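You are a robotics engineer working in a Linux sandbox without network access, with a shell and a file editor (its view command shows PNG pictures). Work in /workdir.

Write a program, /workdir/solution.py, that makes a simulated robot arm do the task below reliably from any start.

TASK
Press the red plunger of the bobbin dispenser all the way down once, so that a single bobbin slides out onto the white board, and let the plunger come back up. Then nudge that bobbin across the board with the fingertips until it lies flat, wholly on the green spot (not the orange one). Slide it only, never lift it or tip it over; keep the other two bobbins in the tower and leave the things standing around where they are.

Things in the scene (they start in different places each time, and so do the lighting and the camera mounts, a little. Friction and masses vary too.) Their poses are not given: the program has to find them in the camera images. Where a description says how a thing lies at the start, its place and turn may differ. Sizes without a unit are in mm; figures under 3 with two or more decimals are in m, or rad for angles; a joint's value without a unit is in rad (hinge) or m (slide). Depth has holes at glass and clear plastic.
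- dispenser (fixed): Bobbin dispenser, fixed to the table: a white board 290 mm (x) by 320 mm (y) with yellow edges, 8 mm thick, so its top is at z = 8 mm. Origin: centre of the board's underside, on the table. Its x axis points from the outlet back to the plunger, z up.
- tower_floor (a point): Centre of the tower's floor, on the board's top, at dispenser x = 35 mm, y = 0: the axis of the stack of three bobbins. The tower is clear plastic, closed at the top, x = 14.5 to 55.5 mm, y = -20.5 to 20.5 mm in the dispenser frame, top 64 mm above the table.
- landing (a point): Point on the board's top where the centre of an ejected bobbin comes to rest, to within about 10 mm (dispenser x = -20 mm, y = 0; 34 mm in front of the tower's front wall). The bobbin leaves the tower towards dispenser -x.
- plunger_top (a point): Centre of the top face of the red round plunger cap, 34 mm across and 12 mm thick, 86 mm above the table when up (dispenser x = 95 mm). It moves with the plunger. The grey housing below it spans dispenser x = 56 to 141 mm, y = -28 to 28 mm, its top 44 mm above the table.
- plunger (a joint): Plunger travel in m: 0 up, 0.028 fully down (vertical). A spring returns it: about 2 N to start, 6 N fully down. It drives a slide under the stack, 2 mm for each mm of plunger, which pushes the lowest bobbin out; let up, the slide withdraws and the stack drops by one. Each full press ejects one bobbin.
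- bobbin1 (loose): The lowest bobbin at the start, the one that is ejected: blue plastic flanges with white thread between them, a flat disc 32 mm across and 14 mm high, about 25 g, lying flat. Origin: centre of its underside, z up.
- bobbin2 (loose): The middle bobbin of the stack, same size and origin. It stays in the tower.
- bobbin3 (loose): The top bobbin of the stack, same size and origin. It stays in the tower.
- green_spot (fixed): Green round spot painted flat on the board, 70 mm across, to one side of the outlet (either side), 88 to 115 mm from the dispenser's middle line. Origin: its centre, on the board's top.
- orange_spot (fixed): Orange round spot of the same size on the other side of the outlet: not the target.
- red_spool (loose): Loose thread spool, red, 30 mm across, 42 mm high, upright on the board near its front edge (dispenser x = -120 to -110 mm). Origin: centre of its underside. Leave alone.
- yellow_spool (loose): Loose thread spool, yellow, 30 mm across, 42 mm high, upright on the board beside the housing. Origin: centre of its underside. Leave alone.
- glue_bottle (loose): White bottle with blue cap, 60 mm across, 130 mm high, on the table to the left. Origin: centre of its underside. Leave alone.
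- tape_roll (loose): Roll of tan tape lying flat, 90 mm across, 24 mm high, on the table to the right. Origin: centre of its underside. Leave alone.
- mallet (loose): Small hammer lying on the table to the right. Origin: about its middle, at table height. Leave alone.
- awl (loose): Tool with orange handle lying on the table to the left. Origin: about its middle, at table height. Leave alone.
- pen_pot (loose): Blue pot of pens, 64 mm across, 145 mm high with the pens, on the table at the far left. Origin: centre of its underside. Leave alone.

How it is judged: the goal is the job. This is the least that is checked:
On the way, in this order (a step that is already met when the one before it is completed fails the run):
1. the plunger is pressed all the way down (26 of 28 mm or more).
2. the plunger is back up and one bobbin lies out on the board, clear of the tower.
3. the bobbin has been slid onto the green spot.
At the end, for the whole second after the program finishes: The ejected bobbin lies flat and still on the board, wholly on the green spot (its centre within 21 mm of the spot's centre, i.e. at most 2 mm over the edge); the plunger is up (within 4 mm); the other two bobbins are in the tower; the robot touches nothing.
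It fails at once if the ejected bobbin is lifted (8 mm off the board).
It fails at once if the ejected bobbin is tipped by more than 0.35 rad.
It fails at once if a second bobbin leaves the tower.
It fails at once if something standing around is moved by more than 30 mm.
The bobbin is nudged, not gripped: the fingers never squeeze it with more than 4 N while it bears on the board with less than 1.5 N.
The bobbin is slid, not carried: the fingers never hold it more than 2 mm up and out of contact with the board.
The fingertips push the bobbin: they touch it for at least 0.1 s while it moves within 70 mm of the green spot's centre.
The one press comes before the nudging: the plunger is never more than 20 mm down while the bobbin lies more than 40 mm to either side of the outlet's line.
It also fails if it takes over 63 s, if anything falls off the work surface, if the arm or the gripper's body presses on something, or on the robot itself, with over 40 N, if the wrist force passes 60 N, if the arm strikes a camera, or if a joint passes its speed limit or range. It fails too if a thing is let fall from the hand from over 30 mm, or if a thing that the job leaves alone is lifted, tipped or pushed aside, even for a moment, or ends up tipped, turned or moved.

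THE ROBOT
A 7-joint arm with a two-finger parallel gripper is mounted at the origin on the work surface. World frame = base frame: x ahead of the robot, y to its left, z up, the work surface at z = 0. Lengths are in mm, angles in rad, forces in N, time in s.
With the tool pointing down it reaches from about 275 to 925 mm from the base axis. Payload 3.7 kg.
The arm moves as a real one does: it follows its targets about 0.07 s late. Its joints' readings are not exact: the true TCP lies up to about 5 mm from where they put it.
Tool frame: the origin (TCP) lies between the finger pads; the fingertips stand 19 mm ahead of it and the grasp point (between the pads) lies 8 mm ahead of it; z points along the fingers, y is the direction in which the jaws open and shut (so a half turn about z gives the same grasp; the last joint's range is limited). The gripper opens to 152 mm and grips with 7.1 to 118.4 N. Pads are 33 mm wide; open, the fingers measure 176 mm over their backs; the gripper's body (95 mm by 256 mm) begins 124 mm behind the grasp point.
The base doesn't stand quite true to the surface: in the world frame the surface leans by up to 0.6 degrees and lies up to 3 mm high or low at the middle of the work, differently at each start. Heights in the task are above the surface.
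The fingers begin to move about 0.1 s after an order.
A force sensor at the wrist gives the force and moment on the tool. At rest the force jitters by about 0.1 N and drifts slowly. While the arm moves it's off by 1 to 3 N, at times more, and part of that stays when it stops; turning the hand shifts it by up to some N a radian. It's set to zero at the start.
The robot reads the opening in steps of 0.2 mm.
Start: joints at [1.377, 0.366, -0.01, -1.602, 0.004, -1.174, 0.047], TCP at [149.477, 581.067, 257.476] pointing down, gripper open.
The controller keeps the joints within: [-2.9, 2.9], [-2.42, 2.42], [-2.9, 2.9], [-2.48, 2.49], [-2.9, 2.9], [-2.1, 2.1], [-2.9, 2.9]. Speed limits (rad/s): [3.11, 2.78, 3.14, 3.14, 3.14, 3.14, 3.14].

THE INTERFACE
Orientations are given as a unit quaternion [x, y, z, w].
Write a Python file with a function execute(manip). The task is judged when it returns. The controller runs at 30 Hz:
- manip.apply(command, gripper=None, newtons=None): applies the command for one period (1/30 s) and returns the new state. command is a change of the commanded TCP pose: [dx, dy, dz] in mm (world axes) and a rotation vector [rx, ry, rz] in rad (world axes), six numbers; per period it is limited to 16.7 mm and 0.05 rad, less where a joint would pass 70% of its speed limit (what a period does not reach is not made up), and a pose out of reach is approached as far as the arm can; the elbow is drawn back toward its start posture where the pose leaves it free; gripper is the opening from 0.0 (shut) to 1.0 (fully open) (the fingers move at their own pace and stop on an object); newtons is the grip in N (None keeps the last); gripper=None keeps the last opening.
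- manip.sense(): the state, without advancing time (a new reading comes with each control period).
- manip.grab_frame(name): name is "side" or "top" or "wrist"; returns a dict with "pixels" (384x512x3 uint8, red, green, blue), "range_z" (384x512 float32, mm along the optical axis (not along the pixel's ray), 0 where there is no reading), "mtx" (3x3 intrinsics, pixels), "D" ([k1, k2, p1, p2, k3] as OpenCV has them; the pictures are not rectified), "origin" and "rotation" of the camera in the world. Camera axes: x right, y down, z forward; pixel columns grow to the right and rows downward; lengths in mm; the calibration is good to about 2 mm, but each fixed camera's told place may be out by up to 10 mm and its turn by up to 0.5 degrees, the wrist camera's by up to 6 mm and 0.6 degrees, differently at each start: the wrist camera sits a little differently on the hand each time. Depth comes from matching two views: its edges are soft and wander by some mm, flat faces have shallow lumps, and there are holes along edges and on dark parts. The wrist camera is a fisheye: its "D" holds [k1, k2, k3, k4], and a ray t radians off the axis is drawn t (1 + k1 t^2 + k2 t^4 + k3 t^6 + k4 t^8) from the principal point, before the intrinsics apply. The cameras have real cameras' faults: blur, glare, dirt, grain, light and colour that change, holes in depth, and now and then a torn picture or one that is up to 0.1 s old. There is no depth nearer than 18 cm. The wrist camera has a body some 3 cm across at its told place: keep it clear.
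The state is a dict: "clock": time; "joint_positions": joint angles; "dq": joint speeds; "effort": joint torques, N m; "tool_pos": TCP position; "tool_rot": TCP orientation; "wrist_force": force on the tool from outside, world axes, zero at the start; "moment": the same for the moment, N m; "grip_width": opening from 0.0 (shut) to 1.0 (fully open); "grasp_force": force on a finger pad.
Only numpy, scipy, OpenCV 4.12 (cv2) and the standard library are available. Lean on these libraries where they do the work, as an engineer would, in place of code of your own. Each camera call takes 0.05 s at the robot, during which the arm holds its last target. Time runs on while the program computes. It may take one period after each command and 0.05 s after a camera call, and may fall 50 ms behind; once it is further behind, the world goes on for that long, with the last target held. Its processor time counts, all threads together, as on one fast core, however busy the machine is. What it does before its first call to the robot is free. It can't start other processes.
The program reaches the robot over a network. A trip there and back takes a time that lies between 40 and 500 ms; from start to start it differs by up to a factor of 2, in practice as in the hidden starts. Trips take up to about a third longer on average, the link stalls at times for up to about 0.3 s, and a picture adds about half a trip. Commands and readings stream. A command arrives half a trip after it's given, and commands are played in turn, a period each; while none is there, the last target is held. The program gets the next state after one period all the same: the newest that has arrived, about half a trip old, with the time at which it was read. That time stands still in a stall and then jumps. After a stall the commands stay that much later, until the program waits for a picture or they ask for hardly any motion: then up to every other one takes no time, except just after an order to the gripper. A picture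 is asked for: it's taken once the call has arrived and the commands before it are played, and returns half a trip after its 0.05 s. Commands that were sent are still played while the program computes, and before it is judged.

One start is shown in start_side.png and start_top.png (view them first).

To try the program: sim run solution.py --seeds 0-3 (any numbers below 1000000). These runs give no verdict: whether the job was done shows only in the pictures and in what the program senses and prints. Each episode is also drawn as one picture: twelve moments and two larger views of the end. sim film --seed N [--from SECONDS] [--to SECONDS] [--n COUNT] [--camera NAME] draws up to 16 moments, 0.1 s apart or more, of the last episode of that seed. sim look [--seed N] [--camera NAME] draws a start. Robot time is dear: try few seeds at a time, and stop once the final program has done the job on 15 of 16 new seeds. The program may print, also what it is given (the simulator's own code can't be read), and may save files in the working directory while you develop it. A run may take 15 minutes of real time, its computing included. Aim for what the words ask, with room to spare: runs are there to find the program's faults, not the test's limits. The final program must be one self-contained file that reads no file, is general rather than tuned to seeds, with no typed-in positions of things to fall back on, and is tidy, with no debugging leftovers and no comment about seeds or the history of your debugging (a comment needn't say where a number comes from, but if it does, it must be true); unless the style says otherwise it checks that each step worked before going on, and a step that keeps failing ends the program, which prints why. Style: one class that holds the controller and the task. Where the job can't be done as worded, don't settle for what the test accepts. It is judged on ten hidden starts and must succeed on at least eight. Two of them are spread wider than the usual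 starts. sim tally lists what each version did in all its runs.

View /workdir/start_side.png

View /workdir/start_top.png

```bash
cd /workdir; ls -la; sim --help; sim run --help; sim look --help; sim film --help; nproc; python3 -V
```

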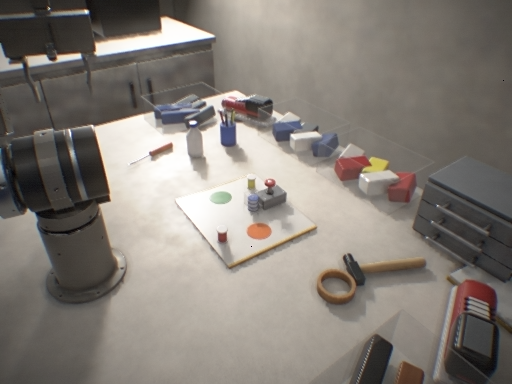

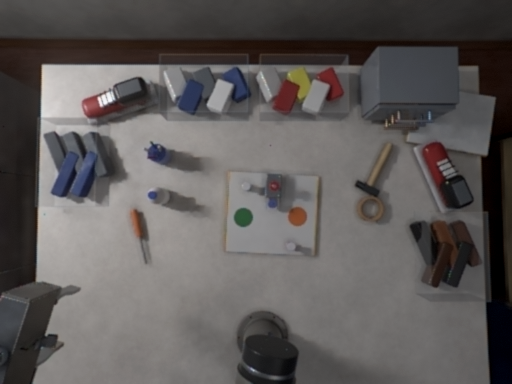

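```text
total 452
drwxr-xr-x  3 agent agent   4096 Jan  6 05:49 .
drwxr-xr-x 23 root  root    4096 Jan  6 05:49 ..
drwxr-xr-x  2 agent agent   4096 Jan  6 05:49 pics
-rw-r--r--  1 agent agent 239240 Jan  1  1970 start_side.png
-rw-r--r--  1 agent agent 206385 Jan  1  1970 start_top.png
usage: sim [-h] {run,look,film,tally} ...

positional arguments:
  {run,look,film,tally}

options:
  -h, --help            show this help message and exit
usage: sim run [-h] [--seeds SEEDS] [--film] program

positional arguments:
  program

options:
  -h, --help     show this help message and exit
  --seeds SEEDS
  --film
usage: sim look [-h] [--seed SEED] [--camera CAMERA]

options:
  -h, --help       show this help message and exit
  --seed SEED
  --camera CAMERA
usage: sim film [-h] [--seed SEED] [--from START] [--to STOP] [--n N]
                [--camera CAMERA]

options:
  -h, --help       show this help message and exit
  --seed SEED
  --from START
  --to STOP
  --n N
  --camera CAMERA
4
Python 3.13.15
```

```bash
cd /workdir; mkdir -p d; cat > probe.py <<'E'
import numpy as np, pickle, time
def execute(m):
    s=m.sense(); print(s)
    out={}
    for n in ("top","side","wrist"):
        f=m.grab_frame(n); out[n]=f
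        print(n,{k:v for k,v in f.items() if k not in("pixels","range_z")}, m.sense()["clock"])
    pickle.dump(out,open("/workdir/d/p%d.pkl"%(int(abs(out['top']['origin'][0])*1000)),"wb"))
E
sim run probe.py --seeds 0; ls d pics; for s in 1 2 3 4 5 6; do sim look --seed $s --camera top; done; sim look --seed 0 --camera wrist; python3 -c "import cv2,scipy,matplotlib"
```

```text
seed 0: ran (1.68 s)
  peaks (forces smoothed over 0.04 s; joint_speed as a share of its limit): {'wrist_N': 0.03, 'joint_speed': 0.0}
  printed:
    {'clock': 0.0, 'joint_positions': array([ 1.37679754,  0.36686004, -0.00999524, -1.60257106,  0.00403086,
           -1.17369729,  0.04680543]), 'dq': array([-0.00348553, -0.00138503, -0.00288454, -0.00052017,  0.00147972,
            0.00579749,  0.00038884]), 'effort': array([-6.44787604e-02, -6.69643611e+01, -2.51094011e+00,  2.11557271e+01,
           -1.15282722e+00, -5.66166388e-02,  4.53982305e-02]), 'tool_pos': array([149.28271642, 580.6451052 , 256.76000668]), 'tool_rot': array([ 7.90268600e-01,  6.12760117e-01, -6.18857263e-04,  4.42744941e-04]), 'wrist_force': array([0., 0., 0.]), 'moment': array([-0.00136158, -0.00088072, -0.00204803]), 'grasp_force': 0.0, 'grip_width': 0.999914742917104}
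    top {'mtx': array([[340.928,   0.   , 255.5  ],
           [  0.   , 340.928, 191.5  ],
           [  0.   ,   0.   ,   1.   ]]), 'D': array([-0.05,  0.06,  0.  ,  0.  ,  0.  ]), 'origin': array([ 453.13590563,   10.79401504, 1220.7859808 ]), 'rotation': array([-0.70305882,  0.71035309, -0.02230237,  0.02468581])} 0.1083
    side {'mtx': array([[389.408,   0.   , 253.036],
           [  0.   , 389.408, 173.66 ],
           [  0.   ,   0.   ,   1.   ]]), 'D': array([0., 0., 0., 0., 0.]), 'origin': array([ -89.7013021 , -787.25470534,  726.26541396]), 'rotation': array([ 0.83100533, -0.28216302,  0.15448455, -0.45381571])} 0.2333
    wrist {'mtx': array([[122.  ,   0.  , 256.3 ],
           [  0.  , 121.76, 189.62],
           [  0.  ,   0.  ,   1.  ]]), 'D': array([ 0.1013, -0.0175,  0.    ,  0.    ]), 'origin': array([189.36567204, 645.22309407, 481.95515951]), 'rotation': array([ 0.98683065, -0.12449665, -0.01300278,  0.10245382])} 0.3583
1 run
d:
p453135.pkl

pics:
picture: /workdir/pics/look_1.png
picture: /workdir/pics/look_2.png
picture: /workdir/pics/look_3.png
picture: /workdir/pics/look_4.png
picture: /workdir/pics/look_5.png
picture: /workdir/pics/look_6.png
picture: /workdir/pics/look_7.png
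Traceback (most recent call last):
  File "<string>", line 1, in <module>
    import cv2,scipy,matplotlib
ModuleNotFoundError: No module named 'matplotlib'
```

```bash
cd /workdir; python3 -c "
import cv2,numpy as np
im=[cv2.imread(f'pics/look_{i}.png') for i in range(1,8)]
print([i.shape for i in im])
cv2.imwrite('d/m.png',np.vstack([np.hstack(im[:3]),np.hstack(im[3:6])]))"
```

View /workdir/d/m.png

View /workdir/pics/look_7.png

```text
[(384, 512, 3), (384, 512, 3), (384, 512, 3), (384, 512, 3), (384, 512, 3), (384, 512, 3), (384, 512, 3)]
```

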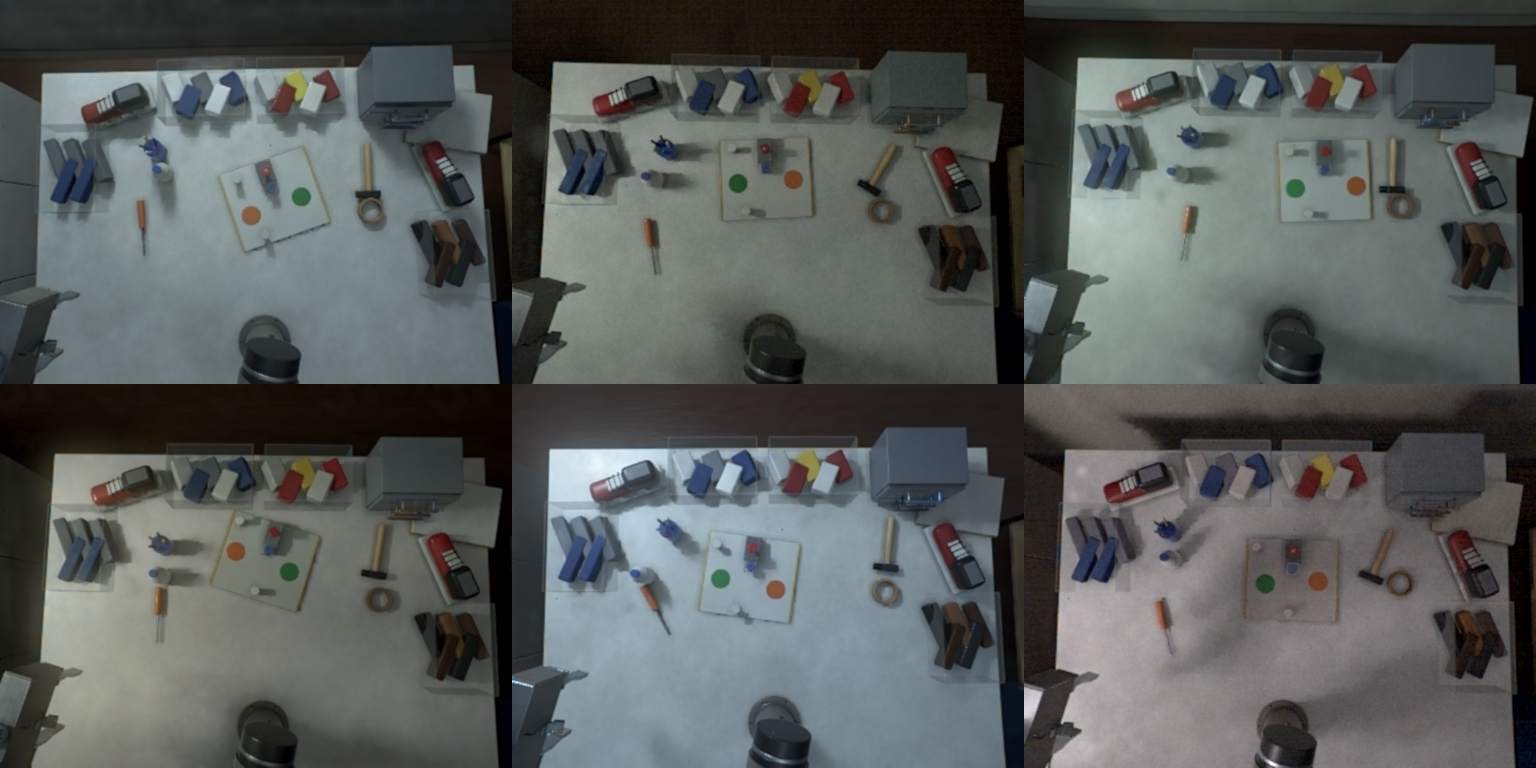

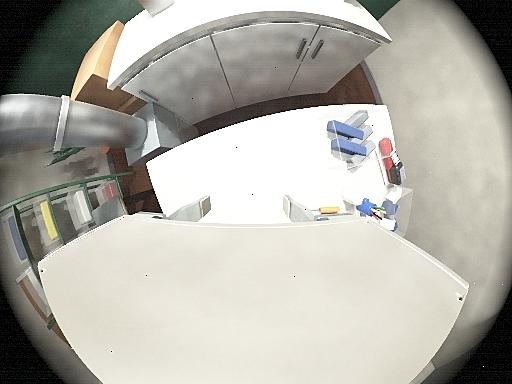

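```bash
cd /workdir; cat > probe.py <<'E'
import numpy as np, pickle, cv2
from scipy.spatial.transform import Rotation as R
def down(h): return R.from_euler('z',h)*R.from_euler('x',np.pi)
def execute(m):
    s=m.sense(); P=[s['tool_pos'].copy(),R.from_quat(s['tool_rot'])]
    out={}
    def mv(p,h,g=None,v=300):
        d=np.array(p)-P[0]; r=(down(h)*P[1].inv()).as_rotvec()
        n=int(max(np.linalg.norm(d)/v,np.linalg.norm(r)/1.2,.3)*1.57*30)
        for w in np.diff((1-np.cos(np.linspace(0,np.pi,n+1)))/2): m.apply(np.r_[d*w,r*w],g)
        P[0]=np.array(p,float);P[1]=down(h)
        for i in range(20): s=m.apply(np.zeros(6))
        print(s['clock'],s['tool_pos']-P[0],s['joint_positions'].round(2),s['wrist_force'].round(2),s['grip_width'])
    def snap(k):
        for n in ("top","side","wrist"): out[k,n]=m.grab_frame(n)
        out[k,'s']=m.sense()
    snap(0)
    mv([430,0,220],0,0.0); snap(1)
    mv([430,0,130],0); snap(2)
    mv([430,0,130],1.57); snap(3)
    mv([430,0,130],0,0.13); 
    mv([430,0,130],-1.57); snap(4)
    mv([400,-200,350],-1.57)
    mv([170,-480,520],-2.25); snap(5)
    mv([170,-480,520],-0.68); snap(6)
    pickle.dump(out,open("/workdir/d/a.pkl","wb"))
E
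sim run probe.py --seeds 0; python3 -c "
import cv2,numpy as np,pickle
o=pickle.load(open('d/a.pkl','rb'))
g=lambda k,n:o[k,n]['pixels'][...,::-1]
cv2.imwrite('d/m.png',cv2.resize(np.hstack([g(5,'side'),g(6,'side')]),None,fx=2,fy=2,interpolation=cv2.INTER_CUBIC))
c=lambda k:cv2.resize(g(k,'wrist')[70:250,130:390],None,fx=3.5,fy=3.5,interpolation=cv2.INTER_CUBIC)
cv2.imwrite('d/w.png',np.vstack([np.hstack([c(1),c(2)]),np.hstack([c(3),c(4)])]))"
```

View /workdir/d/m.png

View /workdir/d/w.png

```text
seed 0: ran (25.26 s, 0.06 s of it while the program computed)
  peaks (forces smoothed over 0.04 s; joint_speed as a share of its limit): {'wrist_N': 3.86, 'joint_speed': 0.38}
  printed:
    4.3917 [3.60767164 0.98756376 1.63614009] [ 0.43  0.2  -0.4  -1.96  0.09 -1.   -0.02] [ 0.5  -0.47  0.  ] 0.0031676285414480587
    5.9167 [-0.71330665  1.33743354 -0.71688167] [ 0.32  0.3  -0.29 -2.09  0.13 -0.77 -0.05] [ 0.02 -0.62  0.1 ] 0.0031676285414480587
    9.0 [-1.62563127 -0.28885398  1.6270743 ] [ 0.09  0.23 -0.02 -2.15  0.01 -0.76 -1.51] [-0.51 -0.19  0.27] 0.0031676285414480587
    12.075 [2.85848759 1.06720261 0.60555963] [ 0.31  0.3  -0.28 -2.09  0.12 -0.77 -0.05] [ 0.68 -0.46 -0.05] 0.1298727701993704
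    14.775 [1.44111811 0.79036409 0.32714892] [ 0.42  0.34 -0.41 -2.06  0.19 -0.78  1.46] [-0.01 -1.37  0.2 ] 0.1298727701993704
    17.4083 [ 2.50505722 -0.40384789  2.79432586] [-0.07  0.11 -0.35 -1.72  0.04 -1.31  1.14] [-0.08 -1.48 -0.29] 0.1298727701993704
    20.1417 [ 2.441075   -1.05155171 -0.35311894] [-0.91  0.21 -0.34 -1.23  0.07 -1.72  1.02] [-0.51 -1.35 -0.23] 0.1298727701993704
    23.2833 [0.2083819  0.43505821 0.7032349 ] [-1.14  0.14 -0.03 -1.28  0.01 -1.71 -0.5 ] [ 0.33 -1.05  0.11] 0.1298727701993704
seed 0 drawn, picture: /workdir/pics/film_2_0.png
1 run
```

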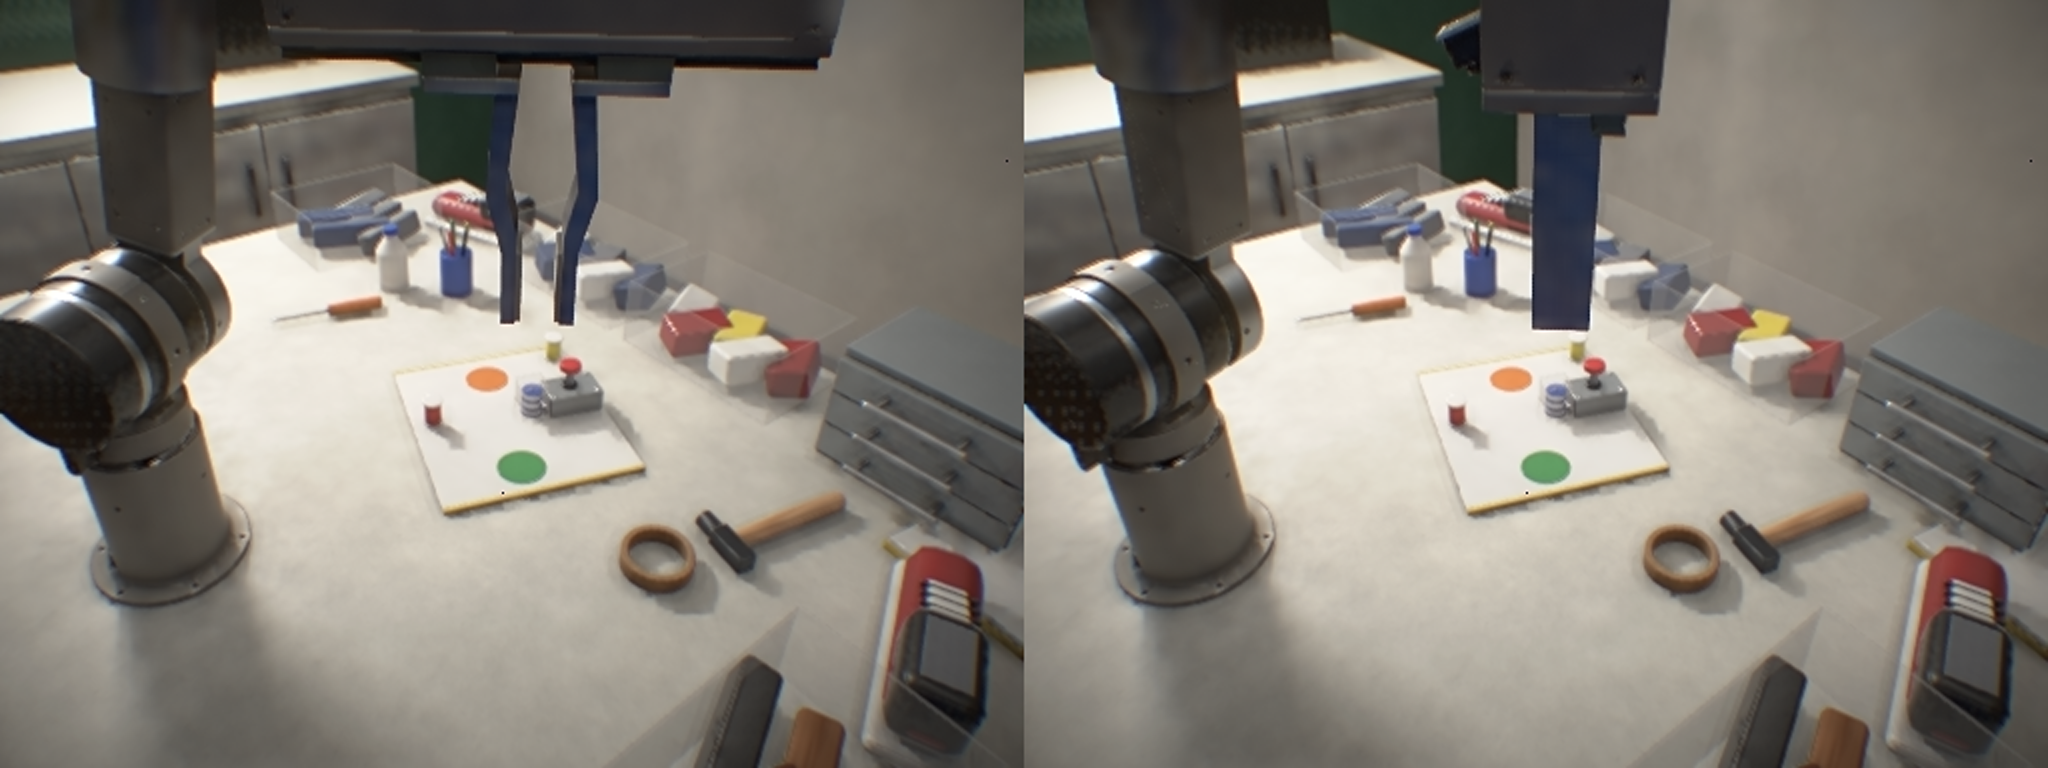

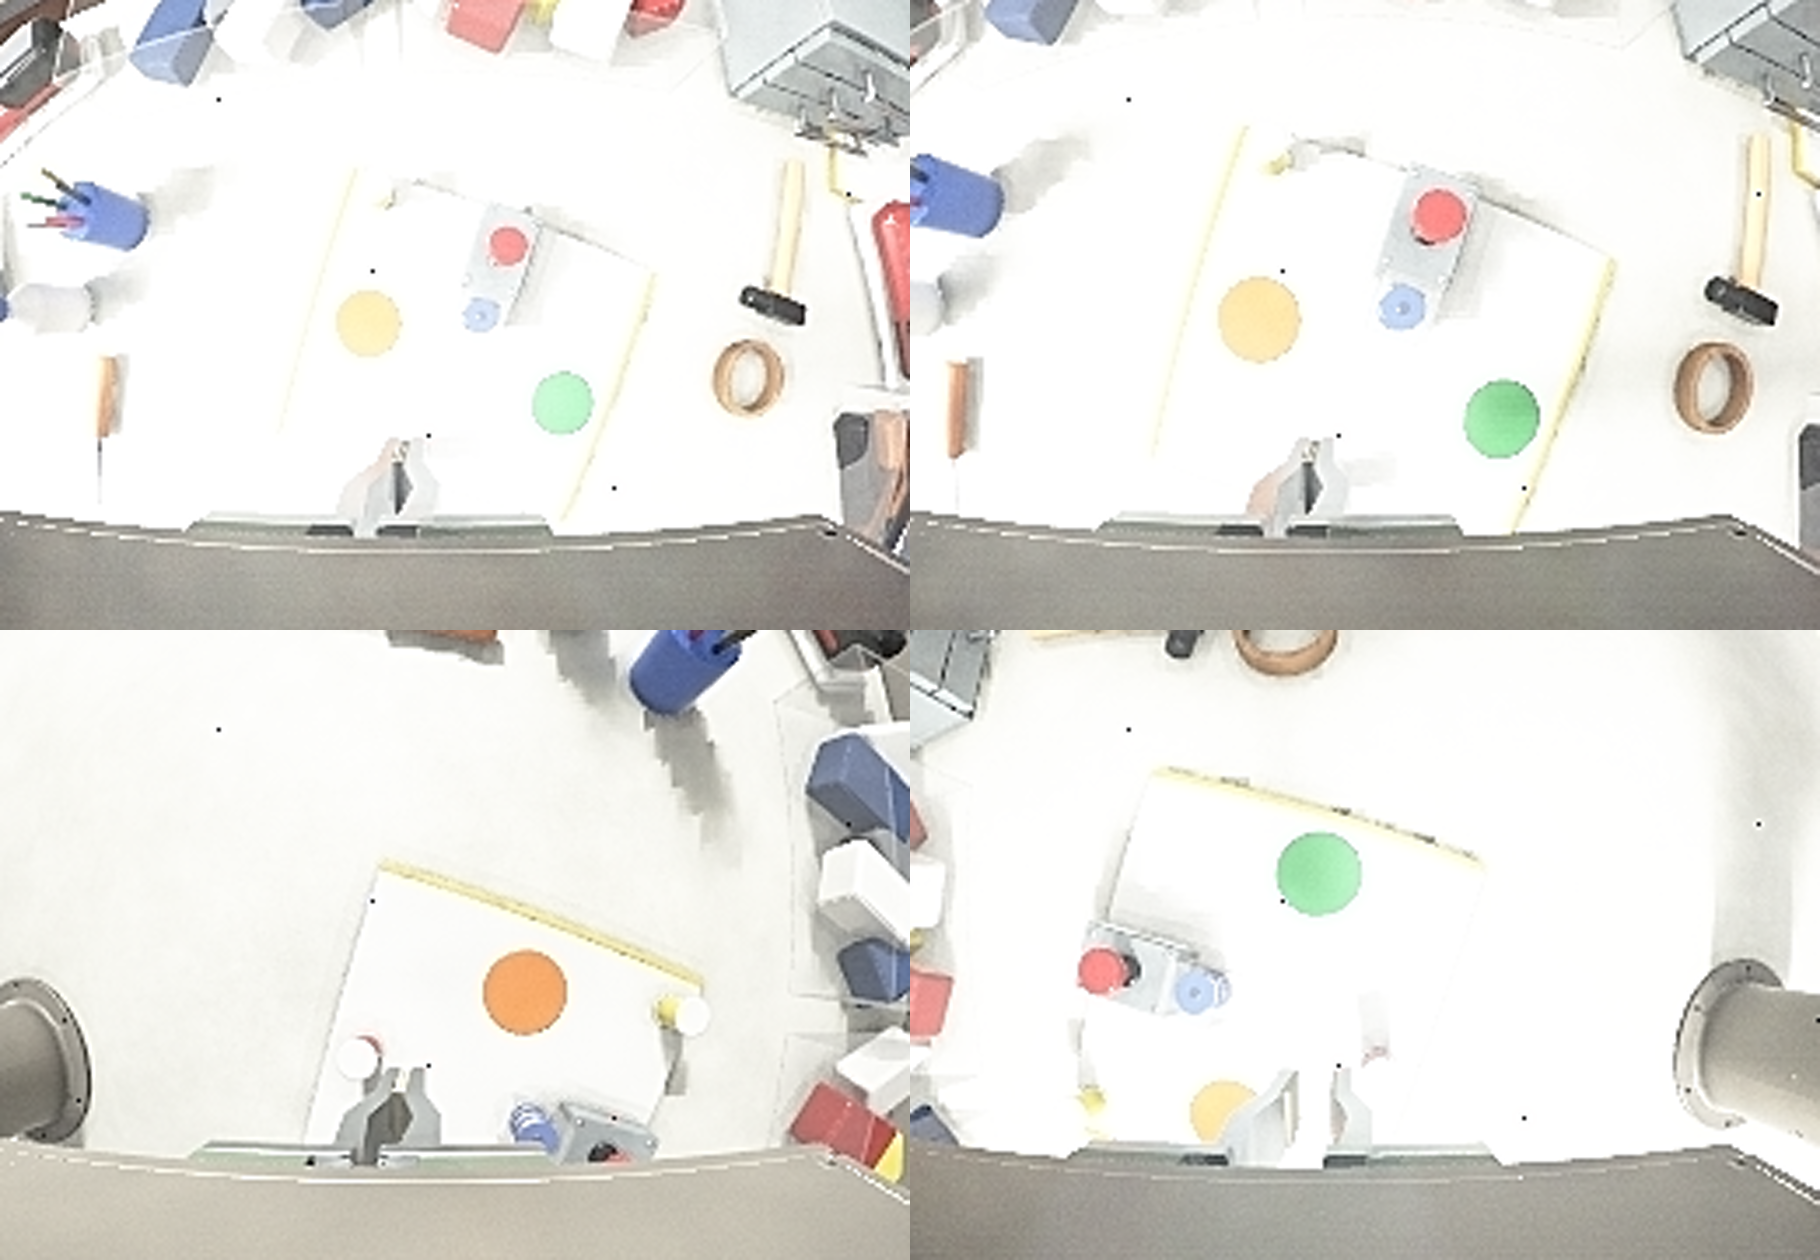

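```bash
cd /workdir; cat > vis.py <<'E'
import numpy as np, pickle, cv2
from scipy.spatial.transform import Rotation as R
o=pickle.load(open('d/a.pkl','rb'))
for k in range(7):
    s=o[k,'s'];f=o[k,'wrist'];T=R.from_quat(s['tool_rot'])
    print(T.inv().apply(f['origin']-s['tool_pos']).round(2),(T.inv()*R.from_quat(f['rotation'])).as_rotvec().round(4), T.as_matrix()[:,2].round(4))
E
python3 vis.py
cat > probe.py <<'E'
import numpy as np, pickle
def execute(m):
    out={n:m.grab_frame(n) for n in ("top","side")}
    print(m.sense()['clock'])
    pickle.dump(out,open("/workdir/d/p%d.pkl"%(int(abs(out['top']['origin'][0])*1000)),"wb"))
E
sim run probe.py --seeds 1-12 | grep -v peaks | tr '\n' ' '
```

```text
[  72.18   22.72 -225.31] [-0.1612 -0.1613  1.5641] [-4.0e-04 -1.5e-03 -1.0e+00]
[  72.46   22.68 -225.6 ] [-0.1606 -0.1608  1.5641] [ 2.3e-03  3.0e-04 -1.0e+00]
[  72.17   22.71 -225.29] [-0.1611 -0.1614  1.5642] [ 1.6e-03  4.0e-04 -1.0e+00]
[  72.16   22.59 -225.34] [-0.1613 -0.1613  1.564 ] [ 7.0e-04  1.2e-03 -1.0e+00]
[  72.16   22.46 -225.47] [-0.1609 -0.1616  1.564 ] [ 9.e-04 -1.e-03 -1.e+00]
[  72.18   22.7  -225.38] [-0.1611 -0.1614  1.564 ] [-9.e-04  3.e-04 -1.e+00]
[  72.19   22.72 -225.31] [-0.1612 -0.1613  1.5641] [ 1.1e-03 -9.0e-04 -1.0e+00]
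seed 1: ran (1.66 s)   printed:     0.3 seed 2: ran (1.69 s)   printed:     0.3667 seed 3: ran (1.57 s)   printed:     0.25 seed 4: ran (1.54 s)   printed:     0.225 seed 5: ran (1.81 s)   printed:     0.475 seed 6: ran (1.64 s)   printed:     0.3 seed 7: ran (1.62 s)   printed:     0.2833 seed 8: ran (1.62 s)   printed:     0.2833 seed 9: ran (1.6 s)   printed:     0.2667 seed 10: ran (1.67 s)   printed:     0.325 seed 11: ran (1.6 s)   printed:     0.2667 seed 12: ran (1.62 s)   printed:     0.2833 12 run
```

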